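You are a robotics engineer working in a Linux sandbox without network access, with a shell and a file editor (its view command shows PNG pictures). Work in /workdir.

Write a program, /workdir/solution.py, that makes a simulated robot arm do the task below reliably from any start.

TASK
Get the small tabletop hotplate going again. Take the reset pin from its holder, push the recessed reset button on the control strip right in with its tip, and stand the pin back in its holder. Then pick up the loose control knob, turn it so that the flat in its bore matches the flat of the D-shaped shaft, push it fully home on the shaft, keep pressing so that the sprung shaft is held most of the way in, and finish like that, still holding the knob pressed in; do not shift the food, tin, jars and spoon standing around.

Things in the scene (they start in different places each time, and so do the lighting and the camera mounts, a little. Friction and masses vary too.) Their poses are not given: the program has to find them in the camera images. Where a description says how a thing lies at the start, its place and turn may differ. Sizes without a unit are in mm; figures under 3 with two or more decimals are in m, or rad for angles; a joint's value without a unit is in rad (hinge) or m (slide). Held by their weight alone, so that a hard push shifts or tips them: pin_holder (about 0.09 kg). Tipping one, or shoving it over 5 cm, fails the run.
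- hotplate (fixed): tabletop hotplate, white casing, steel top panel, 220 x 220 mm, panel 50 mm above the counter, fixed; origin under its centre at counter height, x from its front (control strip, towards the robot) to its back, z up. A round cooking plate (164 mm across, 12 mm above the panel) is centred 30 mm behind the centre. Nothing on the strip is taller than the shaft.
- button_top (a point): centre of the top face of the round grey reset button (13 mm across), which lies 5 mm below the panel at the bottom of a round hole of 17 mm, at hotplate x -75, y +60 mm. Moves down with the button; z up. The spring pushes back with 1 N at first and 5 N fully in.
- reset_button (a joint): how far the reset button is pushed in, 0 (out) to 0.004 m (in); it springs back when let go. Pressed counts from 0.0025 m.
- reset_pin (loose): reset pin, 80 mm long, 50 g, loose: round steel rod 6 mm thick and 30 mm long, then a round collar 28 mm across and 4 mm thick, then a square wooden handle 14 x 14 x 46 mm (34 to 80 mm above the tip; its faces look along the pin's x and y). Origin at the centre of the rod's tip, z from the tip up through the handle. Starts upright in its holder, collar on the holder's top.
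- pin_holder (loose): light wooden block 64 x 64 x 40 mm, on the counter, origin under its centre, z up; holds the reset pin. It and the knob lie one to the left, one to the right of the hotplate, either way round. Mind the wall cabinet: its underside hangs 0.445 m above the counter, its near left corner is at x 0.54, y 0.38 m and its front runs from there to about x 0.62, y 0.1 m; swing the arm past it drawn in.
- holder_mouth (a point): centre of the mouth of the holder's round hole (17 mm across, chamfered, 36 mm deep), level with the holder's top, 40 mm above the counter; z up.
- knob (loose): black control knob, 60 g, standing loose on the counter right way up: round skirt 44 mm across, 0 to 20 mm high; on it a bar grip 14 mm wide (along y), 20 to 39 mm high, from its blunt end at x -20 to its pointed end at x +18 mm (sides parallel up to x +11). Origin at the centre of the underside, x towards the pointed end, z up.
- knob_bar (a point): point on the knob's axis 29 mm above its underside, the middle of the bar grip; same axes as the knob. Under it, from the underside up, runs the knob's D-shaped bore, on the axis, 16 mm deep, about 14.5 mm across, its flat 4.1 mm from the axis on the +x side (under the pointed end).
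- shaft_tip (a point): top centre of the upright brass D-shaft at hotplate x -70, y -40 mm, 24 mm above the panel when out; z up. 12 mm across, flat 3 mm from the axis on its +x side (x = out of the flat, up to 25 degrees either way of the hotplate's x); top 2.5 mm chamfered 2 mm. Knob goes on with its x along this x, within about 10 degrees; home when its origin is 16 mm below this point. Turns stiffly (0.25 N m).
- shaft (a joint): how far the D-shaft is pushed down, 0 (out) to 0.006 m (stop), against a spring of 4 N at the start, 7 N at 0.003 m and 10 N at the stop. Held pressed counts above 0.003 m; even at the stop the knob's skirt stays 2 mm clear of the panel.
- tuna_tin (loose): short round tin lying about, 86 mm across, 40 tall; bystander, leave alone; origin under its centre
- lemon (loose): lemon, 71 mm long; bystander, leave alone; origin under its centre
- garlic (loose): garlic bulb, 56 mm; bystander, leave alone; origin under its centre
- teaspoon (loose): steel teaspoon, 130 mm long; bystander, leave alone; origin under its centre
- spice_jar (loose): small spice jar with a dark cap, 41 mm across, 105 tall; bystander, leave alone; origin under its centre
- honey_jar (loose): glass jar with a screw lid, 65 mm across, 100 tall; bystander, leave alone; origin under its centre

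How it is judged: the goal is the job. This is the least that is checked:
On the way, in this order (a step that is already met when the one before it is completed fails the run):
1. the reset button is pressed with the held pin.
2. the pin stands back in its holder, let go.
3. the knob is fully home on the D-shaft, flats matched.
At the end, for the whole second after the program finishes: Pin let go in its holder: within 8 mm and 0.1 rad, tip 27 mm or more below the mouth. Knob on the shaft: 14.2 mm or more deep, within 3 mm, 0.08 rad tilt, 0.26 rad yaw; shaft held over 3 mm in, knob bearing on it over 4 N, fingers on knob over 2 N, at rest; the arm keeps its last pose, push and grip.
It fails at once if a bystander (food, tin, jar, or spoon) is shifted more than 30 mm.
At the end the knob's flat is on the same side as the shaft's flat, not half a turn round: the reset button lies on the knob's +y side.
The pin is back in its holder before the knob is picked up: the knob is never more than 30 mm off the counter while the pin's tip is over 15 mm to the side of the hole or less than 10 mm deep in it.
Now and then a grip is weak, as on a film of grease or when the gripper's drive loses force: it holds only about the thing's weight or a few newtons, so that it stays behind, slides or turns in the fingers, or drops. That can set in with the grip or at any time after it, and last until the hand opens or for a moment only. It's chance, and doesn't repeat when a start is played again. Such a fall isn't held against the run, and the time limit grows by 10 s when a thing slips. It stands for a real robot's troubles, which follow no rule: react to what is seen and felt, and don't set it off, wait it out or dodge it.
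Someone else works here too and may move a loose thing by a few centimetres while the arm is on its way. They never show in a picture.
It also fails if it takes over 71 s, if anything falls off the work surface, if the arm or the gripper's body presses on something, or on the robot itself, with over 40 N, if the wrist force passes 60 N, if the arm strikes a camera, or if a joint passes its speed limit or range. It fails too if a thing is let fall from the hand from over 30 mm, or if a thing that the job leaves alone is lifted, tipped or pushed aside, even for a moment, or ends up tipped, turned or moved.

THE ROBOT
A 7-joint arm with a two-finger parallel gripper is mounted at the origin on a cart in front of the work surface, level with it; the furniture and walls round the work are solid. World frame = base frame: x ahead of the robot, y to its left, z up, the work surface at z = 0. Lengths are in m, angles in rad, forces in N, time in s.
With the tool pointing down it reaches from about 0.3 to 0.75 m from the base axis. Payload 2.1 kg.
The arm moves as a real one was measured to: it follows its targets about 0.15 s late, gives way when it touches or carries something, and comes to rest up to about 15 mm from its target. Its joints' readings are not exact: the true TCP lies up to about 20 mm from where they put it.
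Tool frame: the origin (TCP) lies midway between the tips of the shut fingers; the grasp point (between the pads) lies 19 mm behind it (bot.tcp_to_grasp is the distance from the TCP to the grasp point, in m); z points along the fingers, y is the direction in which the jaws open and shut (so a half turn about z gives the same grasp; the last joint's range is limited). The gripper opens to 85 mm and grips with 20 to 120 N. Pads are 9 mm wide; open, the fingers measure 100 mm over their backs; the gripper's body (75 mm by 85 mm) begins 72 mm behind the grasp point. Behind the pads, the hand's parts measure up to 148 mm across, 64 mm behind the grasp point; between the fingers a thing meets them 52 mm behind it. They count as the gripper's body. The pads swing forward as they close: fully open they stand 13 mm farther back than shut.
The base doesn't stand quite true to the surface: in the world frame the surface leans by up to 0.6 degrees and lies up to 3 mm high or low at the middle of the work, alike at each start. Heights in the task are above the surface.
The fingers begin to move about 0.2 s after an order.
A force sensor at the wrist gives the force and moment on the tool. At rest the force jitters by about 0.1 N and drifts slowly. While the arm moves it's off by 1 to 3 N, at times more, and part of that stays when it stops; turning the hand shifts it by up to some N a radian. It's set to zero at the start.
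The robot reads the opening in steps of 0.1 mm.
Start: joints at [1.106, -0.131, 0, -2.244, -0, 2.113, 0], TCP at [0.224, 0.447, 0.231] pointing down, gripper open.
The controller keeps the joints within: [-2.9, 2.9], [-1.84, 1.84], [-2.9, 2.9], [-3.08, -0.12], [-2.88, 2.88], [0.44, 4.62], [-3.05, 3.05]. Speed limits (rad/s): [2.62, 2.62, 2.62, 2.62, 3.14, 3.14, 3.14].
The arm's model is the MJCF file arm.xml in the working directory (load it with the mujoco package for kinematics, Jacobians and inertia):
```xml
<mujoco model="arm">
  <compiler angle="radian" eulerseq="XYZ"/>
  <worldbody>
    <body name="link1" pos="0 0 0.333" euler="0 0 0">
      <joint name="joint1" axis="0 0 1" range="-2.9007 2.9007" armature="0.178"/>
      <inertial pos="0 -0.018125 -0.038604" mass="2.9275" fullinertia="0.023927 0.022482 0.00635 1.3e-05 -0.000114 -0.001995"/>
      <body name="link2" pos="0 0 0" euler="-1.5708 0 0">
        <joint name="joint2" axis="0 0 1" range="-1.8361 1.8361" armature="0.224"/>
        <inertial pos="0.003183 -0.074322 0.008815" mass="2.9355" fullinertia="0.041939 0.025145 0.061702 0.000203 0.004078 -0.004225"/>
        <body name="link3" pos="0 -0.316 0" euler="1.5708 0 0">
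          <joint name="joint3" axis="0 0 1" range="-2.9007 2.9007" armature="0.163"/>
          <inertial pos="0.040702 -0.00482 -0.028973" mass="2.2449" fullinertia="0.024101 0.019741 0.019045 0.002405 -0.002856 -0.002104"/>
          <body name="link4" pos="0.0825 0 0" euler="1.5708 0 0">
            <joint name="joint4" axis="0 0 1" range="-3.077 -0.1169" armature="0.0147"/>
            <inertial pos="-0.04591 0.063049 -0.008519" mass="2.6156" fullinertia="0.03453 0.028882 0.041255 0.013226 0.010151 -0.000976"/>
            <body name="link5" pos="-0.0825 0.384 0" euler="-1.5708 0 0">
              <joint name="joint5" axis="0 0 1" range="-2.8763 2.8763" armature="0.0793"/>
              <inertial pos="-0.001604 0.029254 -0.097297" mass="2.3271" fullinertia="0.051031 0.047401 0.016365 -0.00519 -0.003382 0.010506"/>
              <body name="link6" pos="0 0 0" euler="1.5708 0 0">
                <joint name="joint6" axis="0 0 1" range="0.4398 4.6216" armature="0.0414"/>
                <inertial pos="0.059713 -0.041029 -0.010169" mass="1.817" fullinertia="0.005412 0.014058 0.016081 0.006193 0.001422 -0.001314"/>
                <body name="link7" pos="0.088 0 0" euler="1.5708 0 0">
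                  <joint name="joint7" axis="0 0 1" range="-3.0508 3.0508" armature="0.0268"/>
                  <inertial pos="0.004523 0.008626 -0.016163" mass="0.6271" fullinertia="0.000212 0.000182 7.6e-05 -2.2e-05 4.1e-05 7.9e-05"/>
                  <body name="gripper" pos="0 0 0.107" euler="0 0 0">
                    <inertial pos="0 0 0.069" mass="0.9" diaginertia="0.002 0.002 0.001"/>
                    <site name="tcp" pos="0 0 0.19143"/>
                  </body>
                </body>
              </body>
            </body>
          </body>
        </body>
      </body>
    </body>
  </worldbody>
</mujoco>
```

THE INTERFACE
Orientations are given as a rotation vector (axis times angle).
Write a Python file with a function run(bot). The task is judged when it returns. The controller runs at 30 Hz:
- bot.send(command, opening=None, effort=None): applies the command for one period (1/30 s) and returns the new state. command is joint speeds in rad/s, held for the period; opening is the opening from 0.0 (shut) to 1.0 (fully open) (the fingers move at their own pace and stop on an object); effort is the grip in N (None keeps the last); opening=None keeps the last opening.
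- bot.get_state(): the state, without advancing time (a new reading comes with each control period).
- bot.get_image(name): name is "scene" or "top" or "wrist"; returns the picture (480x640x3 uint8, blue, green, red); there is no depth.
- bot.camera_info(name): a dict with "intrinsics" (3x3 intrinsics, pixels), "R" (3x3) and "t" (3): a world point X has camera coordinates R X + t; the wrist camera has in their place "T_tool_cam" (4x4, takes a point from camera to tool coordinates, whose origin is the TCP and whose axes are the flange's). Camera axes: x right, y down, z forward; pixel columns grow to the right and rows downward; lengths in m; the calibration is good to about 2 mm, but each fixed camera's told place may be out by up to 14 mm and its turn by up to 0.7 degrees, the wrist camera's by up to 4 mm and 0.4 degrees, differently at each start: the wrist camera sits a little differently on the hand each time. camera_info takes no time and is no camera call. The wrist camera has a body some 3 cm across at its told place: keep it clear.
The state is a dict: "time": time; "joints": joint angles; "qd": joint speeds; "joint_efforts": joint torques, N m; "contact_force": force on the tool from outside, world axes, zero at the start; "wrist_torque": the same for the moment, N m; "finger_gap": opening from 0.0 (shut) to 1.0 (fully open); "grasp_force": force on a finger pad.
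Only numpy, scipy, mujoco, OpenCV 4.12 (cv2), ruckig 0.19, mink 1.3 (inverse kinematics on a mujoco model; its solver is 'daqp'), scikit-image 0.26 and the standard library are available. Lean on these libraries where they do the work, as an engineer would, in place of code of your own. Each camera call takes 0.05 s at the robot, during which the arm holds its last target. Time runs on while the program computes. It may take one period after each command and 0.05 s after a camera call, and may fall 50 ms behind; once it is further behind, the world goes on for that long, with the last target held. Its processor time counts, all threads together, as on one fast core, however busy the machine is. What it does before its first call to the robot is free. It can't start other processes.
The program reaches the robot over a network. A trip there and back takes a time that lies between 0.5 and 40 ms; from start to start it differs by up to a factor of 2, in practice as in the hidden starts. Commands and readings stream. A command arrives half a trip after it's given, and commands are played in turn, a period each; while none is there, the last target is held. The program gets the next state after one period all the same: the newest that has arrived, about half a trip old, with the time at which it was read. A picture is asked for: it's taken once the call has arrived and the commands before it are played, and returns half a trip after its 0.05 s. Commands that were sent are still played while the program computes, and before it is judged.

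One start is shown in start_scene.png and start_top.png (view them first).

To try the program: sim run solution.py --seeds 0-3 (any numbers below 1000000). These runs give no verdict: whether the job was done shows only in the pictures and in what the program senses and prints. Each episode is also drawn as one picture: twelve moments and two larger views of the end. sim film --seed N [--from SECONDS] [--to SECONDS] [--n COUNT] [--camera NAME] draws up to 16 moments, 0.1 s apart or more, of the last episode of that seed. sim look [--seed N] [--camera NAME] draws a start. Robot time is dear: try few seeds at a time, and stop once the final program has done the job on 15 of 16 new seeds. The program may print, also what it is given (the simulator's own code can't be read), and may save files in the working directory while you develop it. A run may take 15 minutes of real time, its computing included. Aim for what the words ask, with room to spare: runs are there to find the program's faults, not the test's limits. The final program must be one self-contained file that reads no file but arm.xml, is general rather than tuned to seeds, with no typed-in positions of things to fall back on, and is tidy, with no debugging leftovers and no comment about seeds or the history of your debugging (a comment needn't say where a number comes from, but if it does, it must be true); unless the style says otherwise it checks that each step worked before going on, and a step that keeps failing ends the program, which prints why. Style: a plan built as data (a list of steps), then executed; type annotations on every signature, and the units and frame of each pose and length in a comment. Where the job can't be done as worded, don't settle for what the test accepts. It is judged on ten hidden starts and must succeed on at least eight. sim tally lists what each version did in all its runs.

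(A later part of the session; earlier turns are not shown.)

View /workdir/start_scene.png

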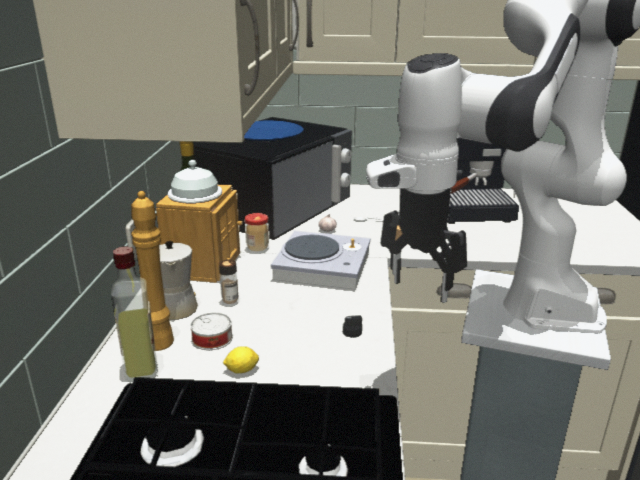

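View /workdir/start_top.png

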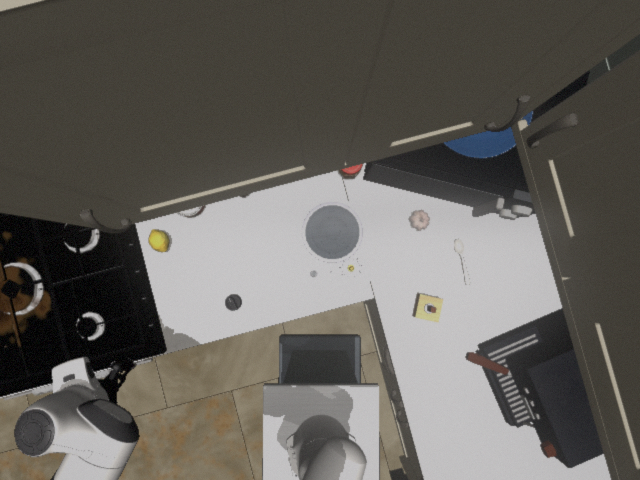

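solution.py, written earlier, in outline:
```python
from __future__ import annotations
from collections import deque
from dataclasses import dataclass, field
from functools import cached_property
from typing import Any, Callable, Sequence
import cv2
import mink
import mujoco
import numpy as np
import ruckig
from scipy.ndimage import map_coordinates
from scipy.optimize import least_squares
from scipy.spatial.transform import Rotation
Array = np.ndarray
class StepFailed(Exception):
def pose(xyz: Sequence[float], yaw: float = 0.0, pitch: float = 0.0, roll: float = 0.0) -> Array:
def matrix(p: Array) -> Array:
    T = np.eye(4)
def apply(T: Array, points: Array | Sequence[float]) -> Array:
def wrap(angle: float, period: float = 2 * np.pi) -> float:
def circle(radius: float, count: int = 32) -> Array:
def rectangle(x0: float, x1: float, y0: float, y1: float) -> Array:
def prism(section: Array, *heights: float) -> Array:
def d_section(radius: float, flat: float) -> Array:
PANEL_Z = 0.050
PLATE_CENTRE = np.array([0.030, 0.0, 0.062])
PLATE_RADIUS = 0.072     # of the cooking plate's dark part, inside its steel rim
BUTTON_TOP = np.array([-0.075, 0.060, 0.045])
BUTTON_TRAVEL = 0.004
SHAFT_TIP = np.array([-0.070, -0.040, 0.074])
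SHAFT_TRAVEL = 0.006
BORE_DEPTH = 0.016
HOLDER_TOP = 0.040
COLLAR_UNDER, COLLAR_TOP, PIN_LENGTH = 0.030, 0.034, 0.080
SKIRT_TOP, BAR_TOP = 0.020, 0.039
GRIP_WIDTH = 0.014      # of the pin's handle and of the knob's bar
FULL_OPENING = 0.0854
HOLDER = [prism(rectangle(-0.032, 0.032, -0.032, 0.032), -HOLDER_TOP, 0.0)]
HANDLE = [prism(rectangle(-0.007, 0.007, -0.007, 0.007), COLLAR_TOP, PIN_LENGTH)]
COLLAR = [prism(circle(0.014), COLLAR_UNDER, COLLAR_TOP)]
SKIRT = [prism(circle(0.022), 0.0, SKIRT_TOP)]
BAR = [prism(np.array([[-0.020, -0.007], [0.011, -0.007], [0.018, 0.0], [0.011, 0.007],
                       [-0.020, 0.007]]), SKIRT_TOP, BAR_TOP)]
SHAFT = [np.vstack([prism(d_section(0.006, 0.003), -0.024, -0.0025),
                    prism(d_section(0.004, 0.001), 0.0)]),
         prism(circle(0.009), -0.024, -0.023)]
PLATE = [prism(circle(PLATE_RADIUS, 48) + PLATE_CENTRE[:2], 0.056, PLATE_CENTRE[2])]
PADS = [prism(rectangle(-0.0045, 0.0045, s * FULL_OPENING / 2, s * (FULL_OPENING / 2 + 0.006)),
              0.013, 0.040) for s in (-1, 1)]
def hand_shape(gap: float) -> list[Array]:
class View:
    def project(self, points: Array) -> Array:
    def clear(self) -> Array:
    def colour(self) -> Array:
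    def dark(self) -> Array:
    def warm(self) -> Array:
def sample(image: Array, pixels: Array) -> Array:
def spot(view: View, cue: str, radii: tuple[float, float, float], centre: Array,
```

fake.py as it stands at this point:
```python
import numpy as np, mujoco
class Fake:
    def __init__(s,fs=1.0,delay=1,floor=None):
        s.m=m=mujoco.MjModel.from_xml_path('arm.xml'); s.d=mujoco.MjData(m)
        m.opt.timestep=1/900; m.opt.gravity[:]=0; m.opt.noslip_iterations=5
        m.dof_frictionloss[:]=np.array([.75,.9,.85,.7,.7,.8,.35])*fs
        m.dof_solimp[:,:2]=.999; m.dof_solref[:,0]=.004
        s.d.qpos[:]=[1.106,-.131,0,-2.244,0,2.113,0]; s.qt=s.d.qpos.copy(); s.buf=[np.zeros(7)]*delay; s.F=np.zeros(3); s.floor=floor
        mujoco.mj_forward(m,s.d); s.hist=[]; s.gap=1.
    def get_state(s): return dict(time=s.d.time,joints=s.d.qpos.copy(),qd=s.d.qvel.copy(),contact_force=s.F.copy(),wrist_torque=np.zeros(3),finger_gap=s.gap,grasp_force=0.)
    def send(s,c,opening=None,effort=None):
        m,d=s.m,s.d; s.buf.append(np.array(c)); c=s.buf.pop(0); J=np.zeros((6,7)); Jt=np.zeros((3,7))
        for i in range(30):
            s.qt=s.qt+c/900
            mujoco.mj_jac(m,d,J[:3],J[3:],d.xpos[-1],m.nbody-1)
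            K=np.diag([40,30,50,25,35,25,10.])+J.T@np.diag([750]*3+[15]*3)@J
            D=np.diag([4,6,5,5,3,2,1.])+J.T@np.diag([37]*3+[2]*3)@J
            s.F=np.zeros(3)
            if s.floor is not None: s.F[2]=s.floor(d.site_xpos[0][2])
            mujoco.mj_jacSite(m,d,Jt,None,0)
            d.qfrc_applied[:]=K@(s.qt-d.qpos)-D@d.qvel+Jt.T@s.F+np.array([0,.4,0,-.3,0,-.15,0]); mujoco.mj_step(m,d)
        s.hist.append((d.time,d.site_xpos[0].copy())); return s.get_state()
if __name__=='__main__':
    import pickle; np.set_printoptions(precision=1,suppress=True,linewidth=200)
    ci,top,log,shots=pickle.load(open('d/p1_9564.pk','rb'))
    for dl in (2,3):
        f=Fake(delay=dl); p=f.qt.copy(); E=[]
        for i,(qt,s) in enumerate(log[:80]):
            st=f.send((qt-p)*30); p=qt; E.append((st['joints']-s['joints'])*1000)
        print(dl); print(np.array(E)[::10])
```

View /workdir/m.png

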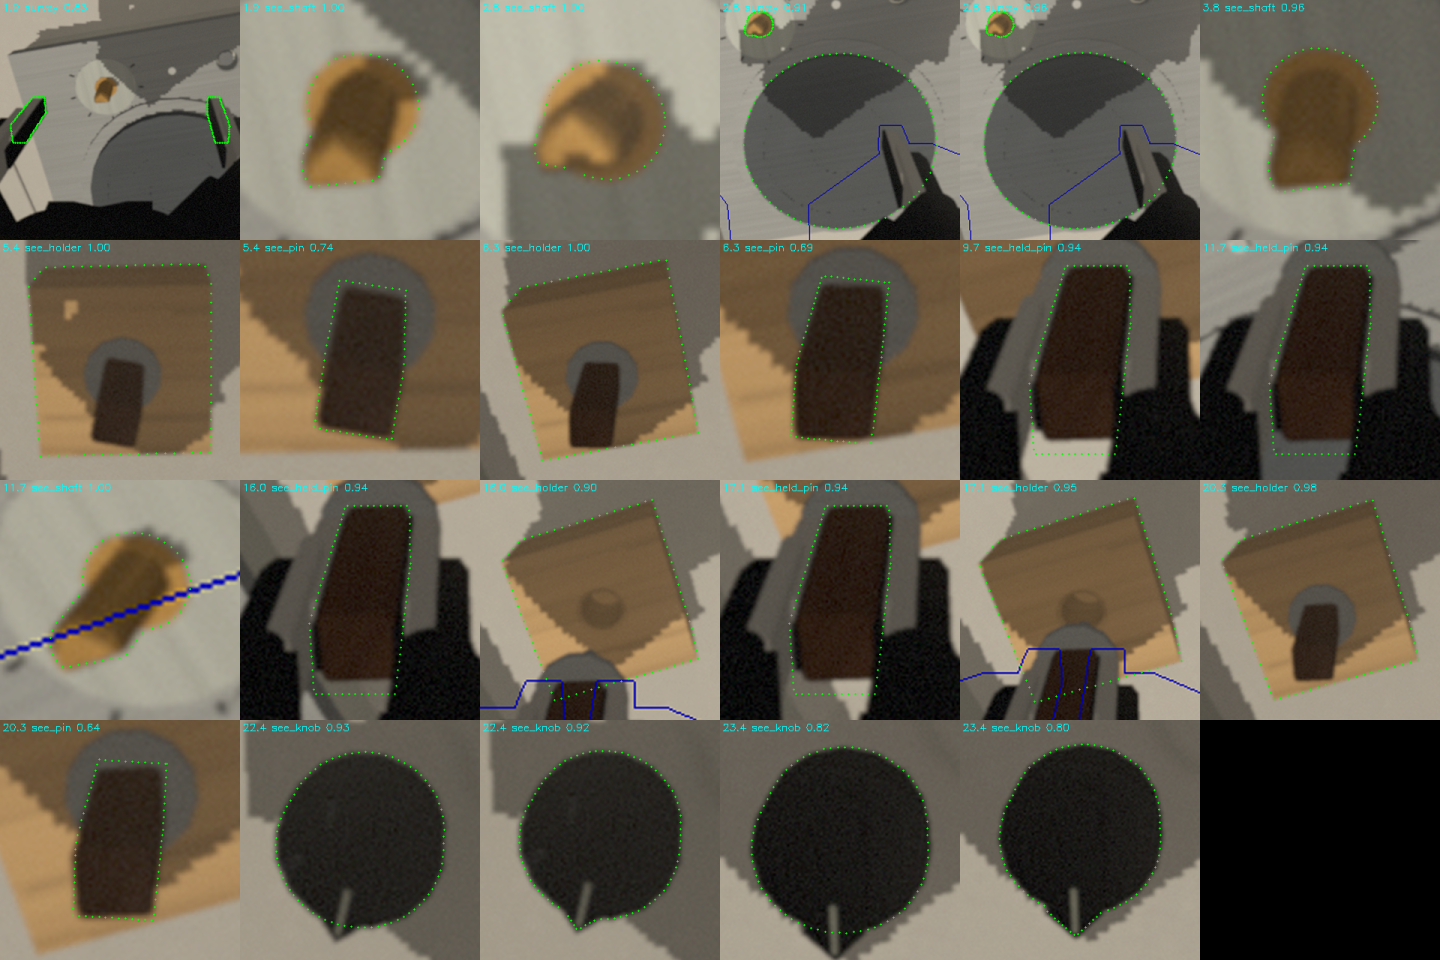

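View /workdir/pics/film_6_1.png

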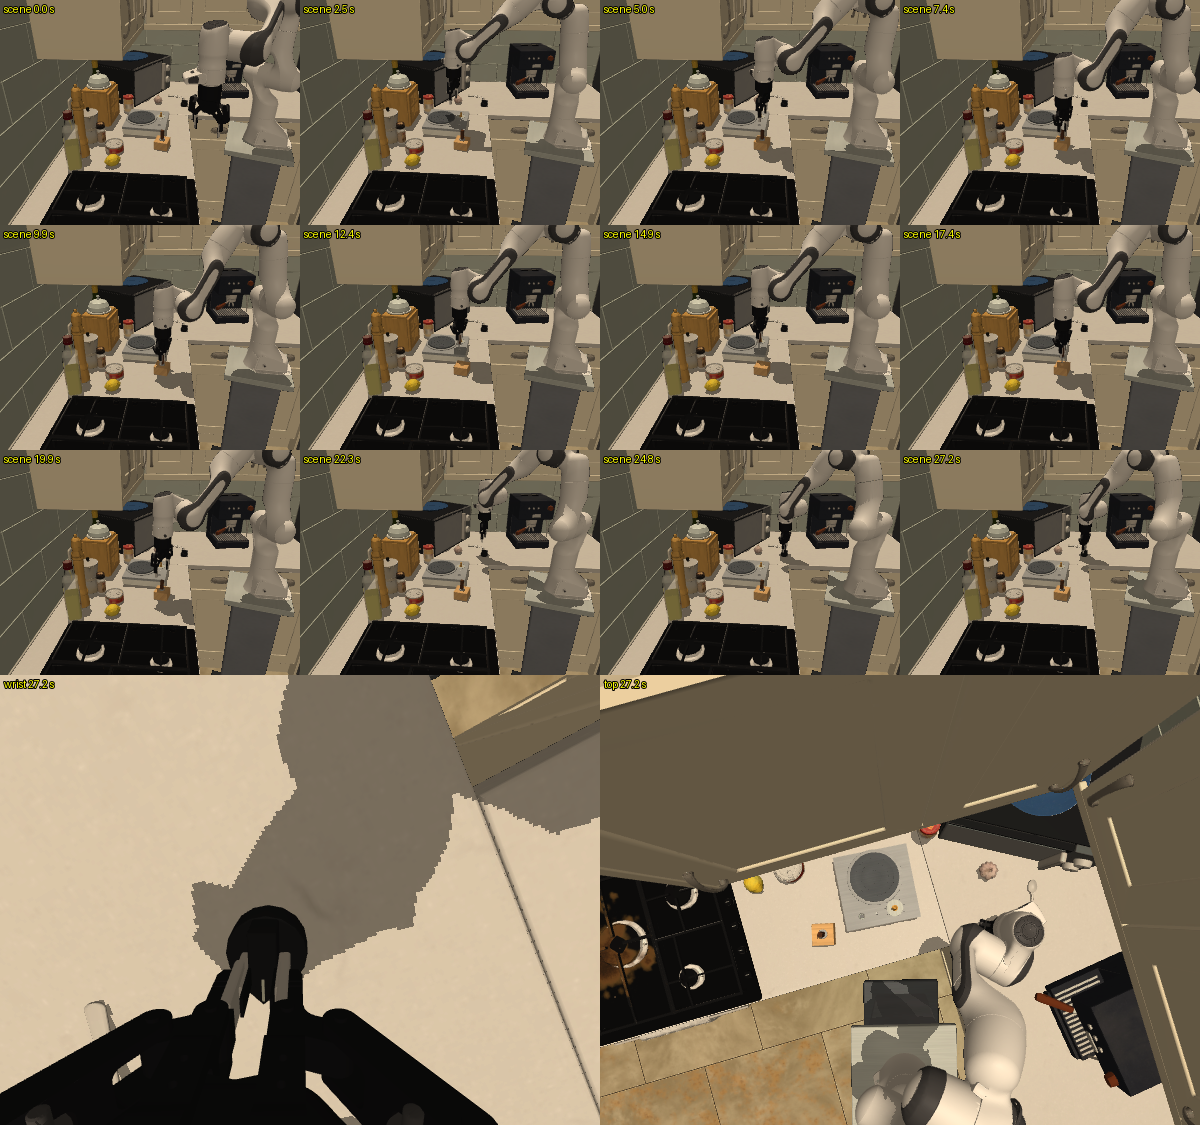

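```bash
cd /workdir; cat > fr.py <<'E'
import pickle,numpy as np,mujoco,sys
np.set_printoptions(precision=2,suppress=True,linewidth=200)
m=mujoco.MjModel.from_xml_path('arm.xml'); d=mujoco.MjData(m)
for f in ('r13625','exp_-2','exp_-9'):
    P=pickle.load(open(f'd/{f}.pk','rb')); LOG=P[0] if f[0]=='r' else P[-1]
    S=[l[2] for l in LOG]; t=np.array([s['time'] for s in S]); q=np.array([s['joints'] for s in S]); k=np.r_[True,np.diff(t)>.01]; S=[s for s,a in zip(S,k) if a]; t=t[k];q=q[k]
    v=np.gradient(q,t,axis=0); a=np.gradient(v,t,axis=0); R=[]
    for s,vi,ai in zip(S,v,a):
        d.qpos[:]=s['joints']; d.qvel[:]=vi; mujoco.mj_forward(m,d); Ma=np.zeros(7); mujoco.mj_mulM(m,d,Ma,ai); R.append(s['joint_efforts']-d.qfrc_bias-Ma)
    R=np.array(R); print(f)
    for j in range(7):
        o=[]
        for lo,hi in ((-1,-.2),(-.2,-.05),(-.05,-.015),(-.015,-.003),(.003,.015),(.015,.05),(.05,.2),(.2,1)):
            k=(v[:,j]>lo)&(v[:,j]<hi); o.append(np.median(R[k,j]) if k.sum()>3 else np.nan)
        print(j+1,np.array(o))
E
python fr.py
cat > vt6.py <<'E'
import pickle,sys
import solution as S
from solution import *
exec(open('vlib.py').read())
LOG,FITS,SHOTS=pickle.load(open(f'd/r13625.pk','rb'))
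for gam in (1,2.2):
  for who,t,ts,p,s in FITS[-4:][1::2]:
    v=View(*ts[0][:4]); v.dark; v.colour=255*(v.colour/255)**gam
    for r0,r1 in ((.022,.022),(.022,.021),(.022,.020),(.0215,.0215)):
        sk=[np.vstack([prism(circle(r0),0),prism(circle(r1),.02)])]
        k=fit([Target(v,sk+BAR,'dark')],p,[.01,.01,.02,0,0,0],(3,2,2)); print(gam,r0,r1,k[0][:3]*1000,'%.2f'%k[1])
for sh in SHOTS[-2:]:
    v=View(*sh[1:5]); c=v.project(p[:3]+[0,0,.02]).astype(int); a=v.image[c[1]-60:c[1]+60,c[0]-60:c[0]+60]
    tiles.append(cv2.resize(np.clip(cv2.GaussianBlur(a,(3,3),0)*6.,0,255).astype(np.uint8),(600,600),interpolation=cv2.INTER_CUBIC))
print(v.image[c[1],c[0]-50:c[0]-35,1])
save(2)
E
python vt6.py
```

View /workdir/m.png

```text
r13625
1 [-1.29 -1.07 -0.98 -0.91  1.04  1.05  1.03  1.32]
2 [-2.75 -2.69 -2.66 -2.48  0.19  0.32  0.37  0.35]
3 [  nan   nan -0.89 -0.71  0.98  0.74   nan   nan]
4 [-0.28 -0.11 -0.15 -0.06  1.19  1.41  1.46  1.37]
5 [  nan -0.92 -0.91 -0.91  0.96  0.95   nan   nan]
6 [-0.59 -0.69 -0.63 -0.62  1.07  1.05  1.08  1.  ]
7 [-0.39 -0.37 -0.36 -0.37  0.37  0.38  0.41  0.38]
exp_-2
1 [-1.2  -0.94 -0.96 -0.98  0.96  0.97  1.09  1.12]
2 [-2.63 -2.6  -2.64 -2.61  0.35  0.37  0.33  0.35]
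3 [  nan   nan -0.77 -0.75  0.87  0.75   nan   nan]
4 [-0.28 -0.32 -0.22 -0.22  1.16  1.14  1.37  1.33]
5 [nan nan nan nan nan nan nan nan]
6 [-0.71 -0.69 -0.7  -0.72  0.98  0.97  0.96  0.97]
7 [-0.38 -0.34 -0.35 -0.37  0.36  0.37  0.41  0.39]
exp_-9
1 [-1.19 -0.99 -1.   -0.99  0.95  0.95  1.08  1.11]
2 [-2.64 -2.65 -2.66 -2.66  0.15  0.36  0.36  0.36]
3 [  nan   nan -0.91 -0.75  0.86  0.78   nan   nan]
4 [-0.29 -0.32 -0.22 -0.23  1.15  1.12  1.24  1.33]
5 [nan nan nan nan nan nan nan nan]
6 [-0.72 -0.69 -0.72 -0.72  0.97  0.97  0.96  0.98]
7 [-0.38 -0.35 -0.37 -0.37  0.37  0.39  0.4   0.38]
1 0.022 0.022 [ 446.3 -286.    -1.6] 0.91
1 0.022 0.021 [ 445.3 -285.8    3.4] 0.89
1 0.022 0.02 [ 444.5 -285.6    8. ] 0.64
1 0.0215 0.0215 [ 444.6 -285.5    4. ] 0.98
1 0.022 0.022 [ 445.9 -286.3    1. ] 0.89
1 0.022 0.021 [ 445.2 -285.9    4.1] 0.83
1 0.022 0.02 [ 444.3 -285.5    7.9] 0.61
1 0.0215 0.0215 [ 444.4 -285.6    4.8] 0.91
2.2 0.022 0.022 [ 445.5 -285.8    1.3] 0.91
2.2 0.022 0.021 [ 444.5 -285.5    6.2] 0.87
2.2 0.022 0.02 [ 443.6 -285.3   11. ] 0.64
2.2 0.0215 0.0215 [ 443.8 -285.3    6.8] 0.97
2.2 0.022 0.022 [ 445.2 -285.9    3.2] 0.85
2.2 0.022 0.021 [ 444.4 -285.6    6.1] 0.82
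2.2 0.022 0.02 [ 443.5 -285.2   10. ] 0.60
2.2 0.0215 0.0215 [ 443.7 -285.3    6.7] 0.92
[62 63 65 63 66 66 63 64 64 58 45 19  8  7 10]
```

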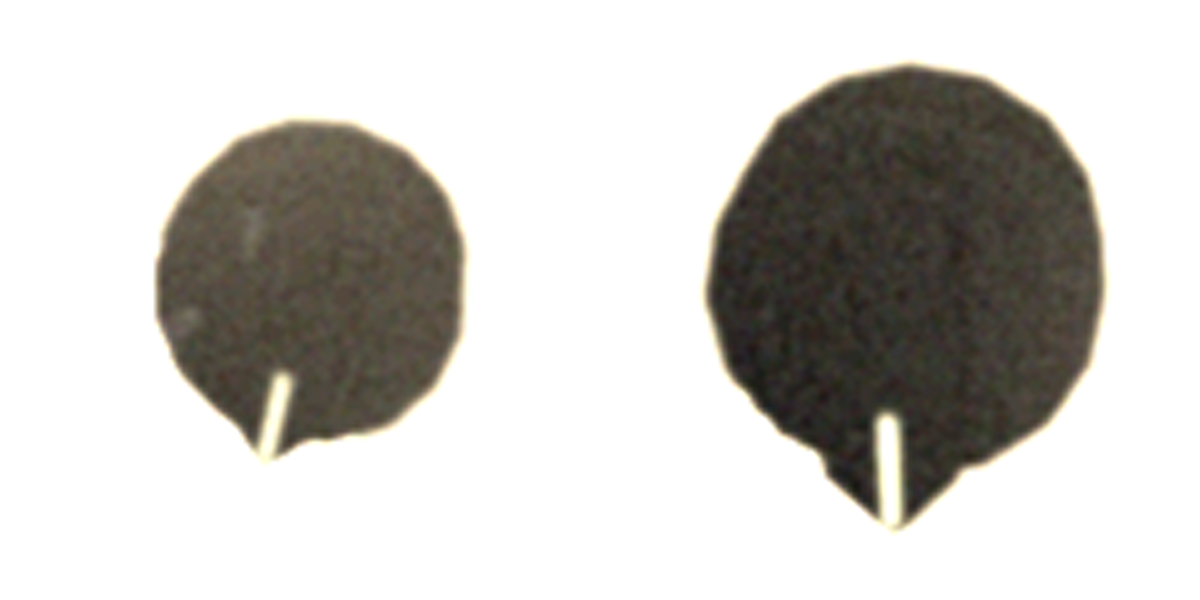

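```bash
cd /workdir; python - <<'E'
f=open('fake.py').read().split("if __name__")[0]
f=f.replace("[.75,.9,.85,.7,.7,.8,.35]","[1.,1.5,.85,.72,.92,.85,.38]").replace("[0,.4,0,-.3,0,-.15,0]","[0,1.1,0,-.25,0,-.13,0]").replace("floor=None):","floor=None,tau=0):\n        s.tau=tau").replace("s.buf=[","s.qf=s.qt.copy(); s.buf=[")
f=f.replace("s.qt=s.qt+c/900","s.qt=s.qt+c/900; s.qf+=(s.qt-s.qf)/(1+s.tau*900)").replace("K@(s.qt-d.qpos)","K@(s.qf-d.qpos)")
open('fake.py','w').write(f)
E
cat > f2.py <<'E'
import pickle,numpy as np
from fake import Fake
np.set_printoptions(precision=2,suppress=True,linewidth=200)
for fn in ('exp_-2','exp_-9'):
  log=pickle.load(open(f'd/{fn}.pk','rb'))[-1]
  for dl,tau in ((0,.04),(0,.06),(0,.08),(1,0),(1,.02),(1,.04),(1,.06),(2,0),(2,.02),(2,.04),(3,0)):
    f=Fake(delay=dl,tau=tau); p=f.qt.copy(); E=[]; t=log[0][2]['time']-1/30
    for g,h,s,qt in log[:250]:
        for k in range(int(round((s['time']-t)*30))-1): f.send(np.zeros(7))
        t=s['time']; st=f.send((qt-p)*30); p=qt; E.append((st['joints']-s['joints'])*1000)
    print(dl,tau,np.sqrt((np.array(E)**2).mean(0)))
E
python f2.py
```

```text
0 0.04 [18.91  8.39  5.91 10.29  0.    5.18  5.87]
0 0.06 [11.68  4.53  5.69  5.82  0.    3.52  4.16]
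0 0.08 [5.   2.6  5.4  3.04 0.   3.27 3.47]
1 0 [21.44  9.96  6.05 12.01  0.    5.89  6.65]
1 0.02 [14.25  6.    5.96  7.35  0.    3.83  4.76]
1 0.04 [7.41 2.14 5.82 2.68 0.   2.25 3.21]
1 0.06 [3.86 2.64 5.61 2.34 0.   2.58 2.92]
2 0 [9.77 3.66 5.94 4.42 0.   2.67 3.75]
2 0.02 [4.79 1.87 5.87 1.3  0.   1.95 2.86]
2 0.04 [7.59 5.05 5.75 5.19 0.   3.27 3.4 ]
3 0 [6.17 3.93 5.87 3.85 0.   2.71 3.15]
0 0.04 [19.37  8.77  6.26 10.59  0.    5.19  5.99]
0 0.06 [12.05  4.74  6.06  6.02  0.    3.65  4.21]
0 0.08 [5.31 2.69 5.78 3.3  0.   3.44 3.5 ]
1 0 [21.95 10.44  6.4  12.35  0.    5.86  6.77]
1 0.02 [14.66  6.36  6.31  7.6   0.    3.86  4.78]
1 0.04 [7.74 2.35 6.17 2.83 0.   2.39 3.09]
1 0.06 [4.1  2.63 5.98 2.35 0.   2.75 2.7 ]
2 0 [10.13  4.03  6.31  4.64  0.    2.75  3.66]
2 0.02 [5.07 2.2  6.23 1.49 0.   2.1  2.57]
2 0.04 [7.72 5.21 6.11 5.24 0.   3.34 3.09]
3 0 [6.35 4.2  6.23 3.96 0.   2.82 2.79]
```

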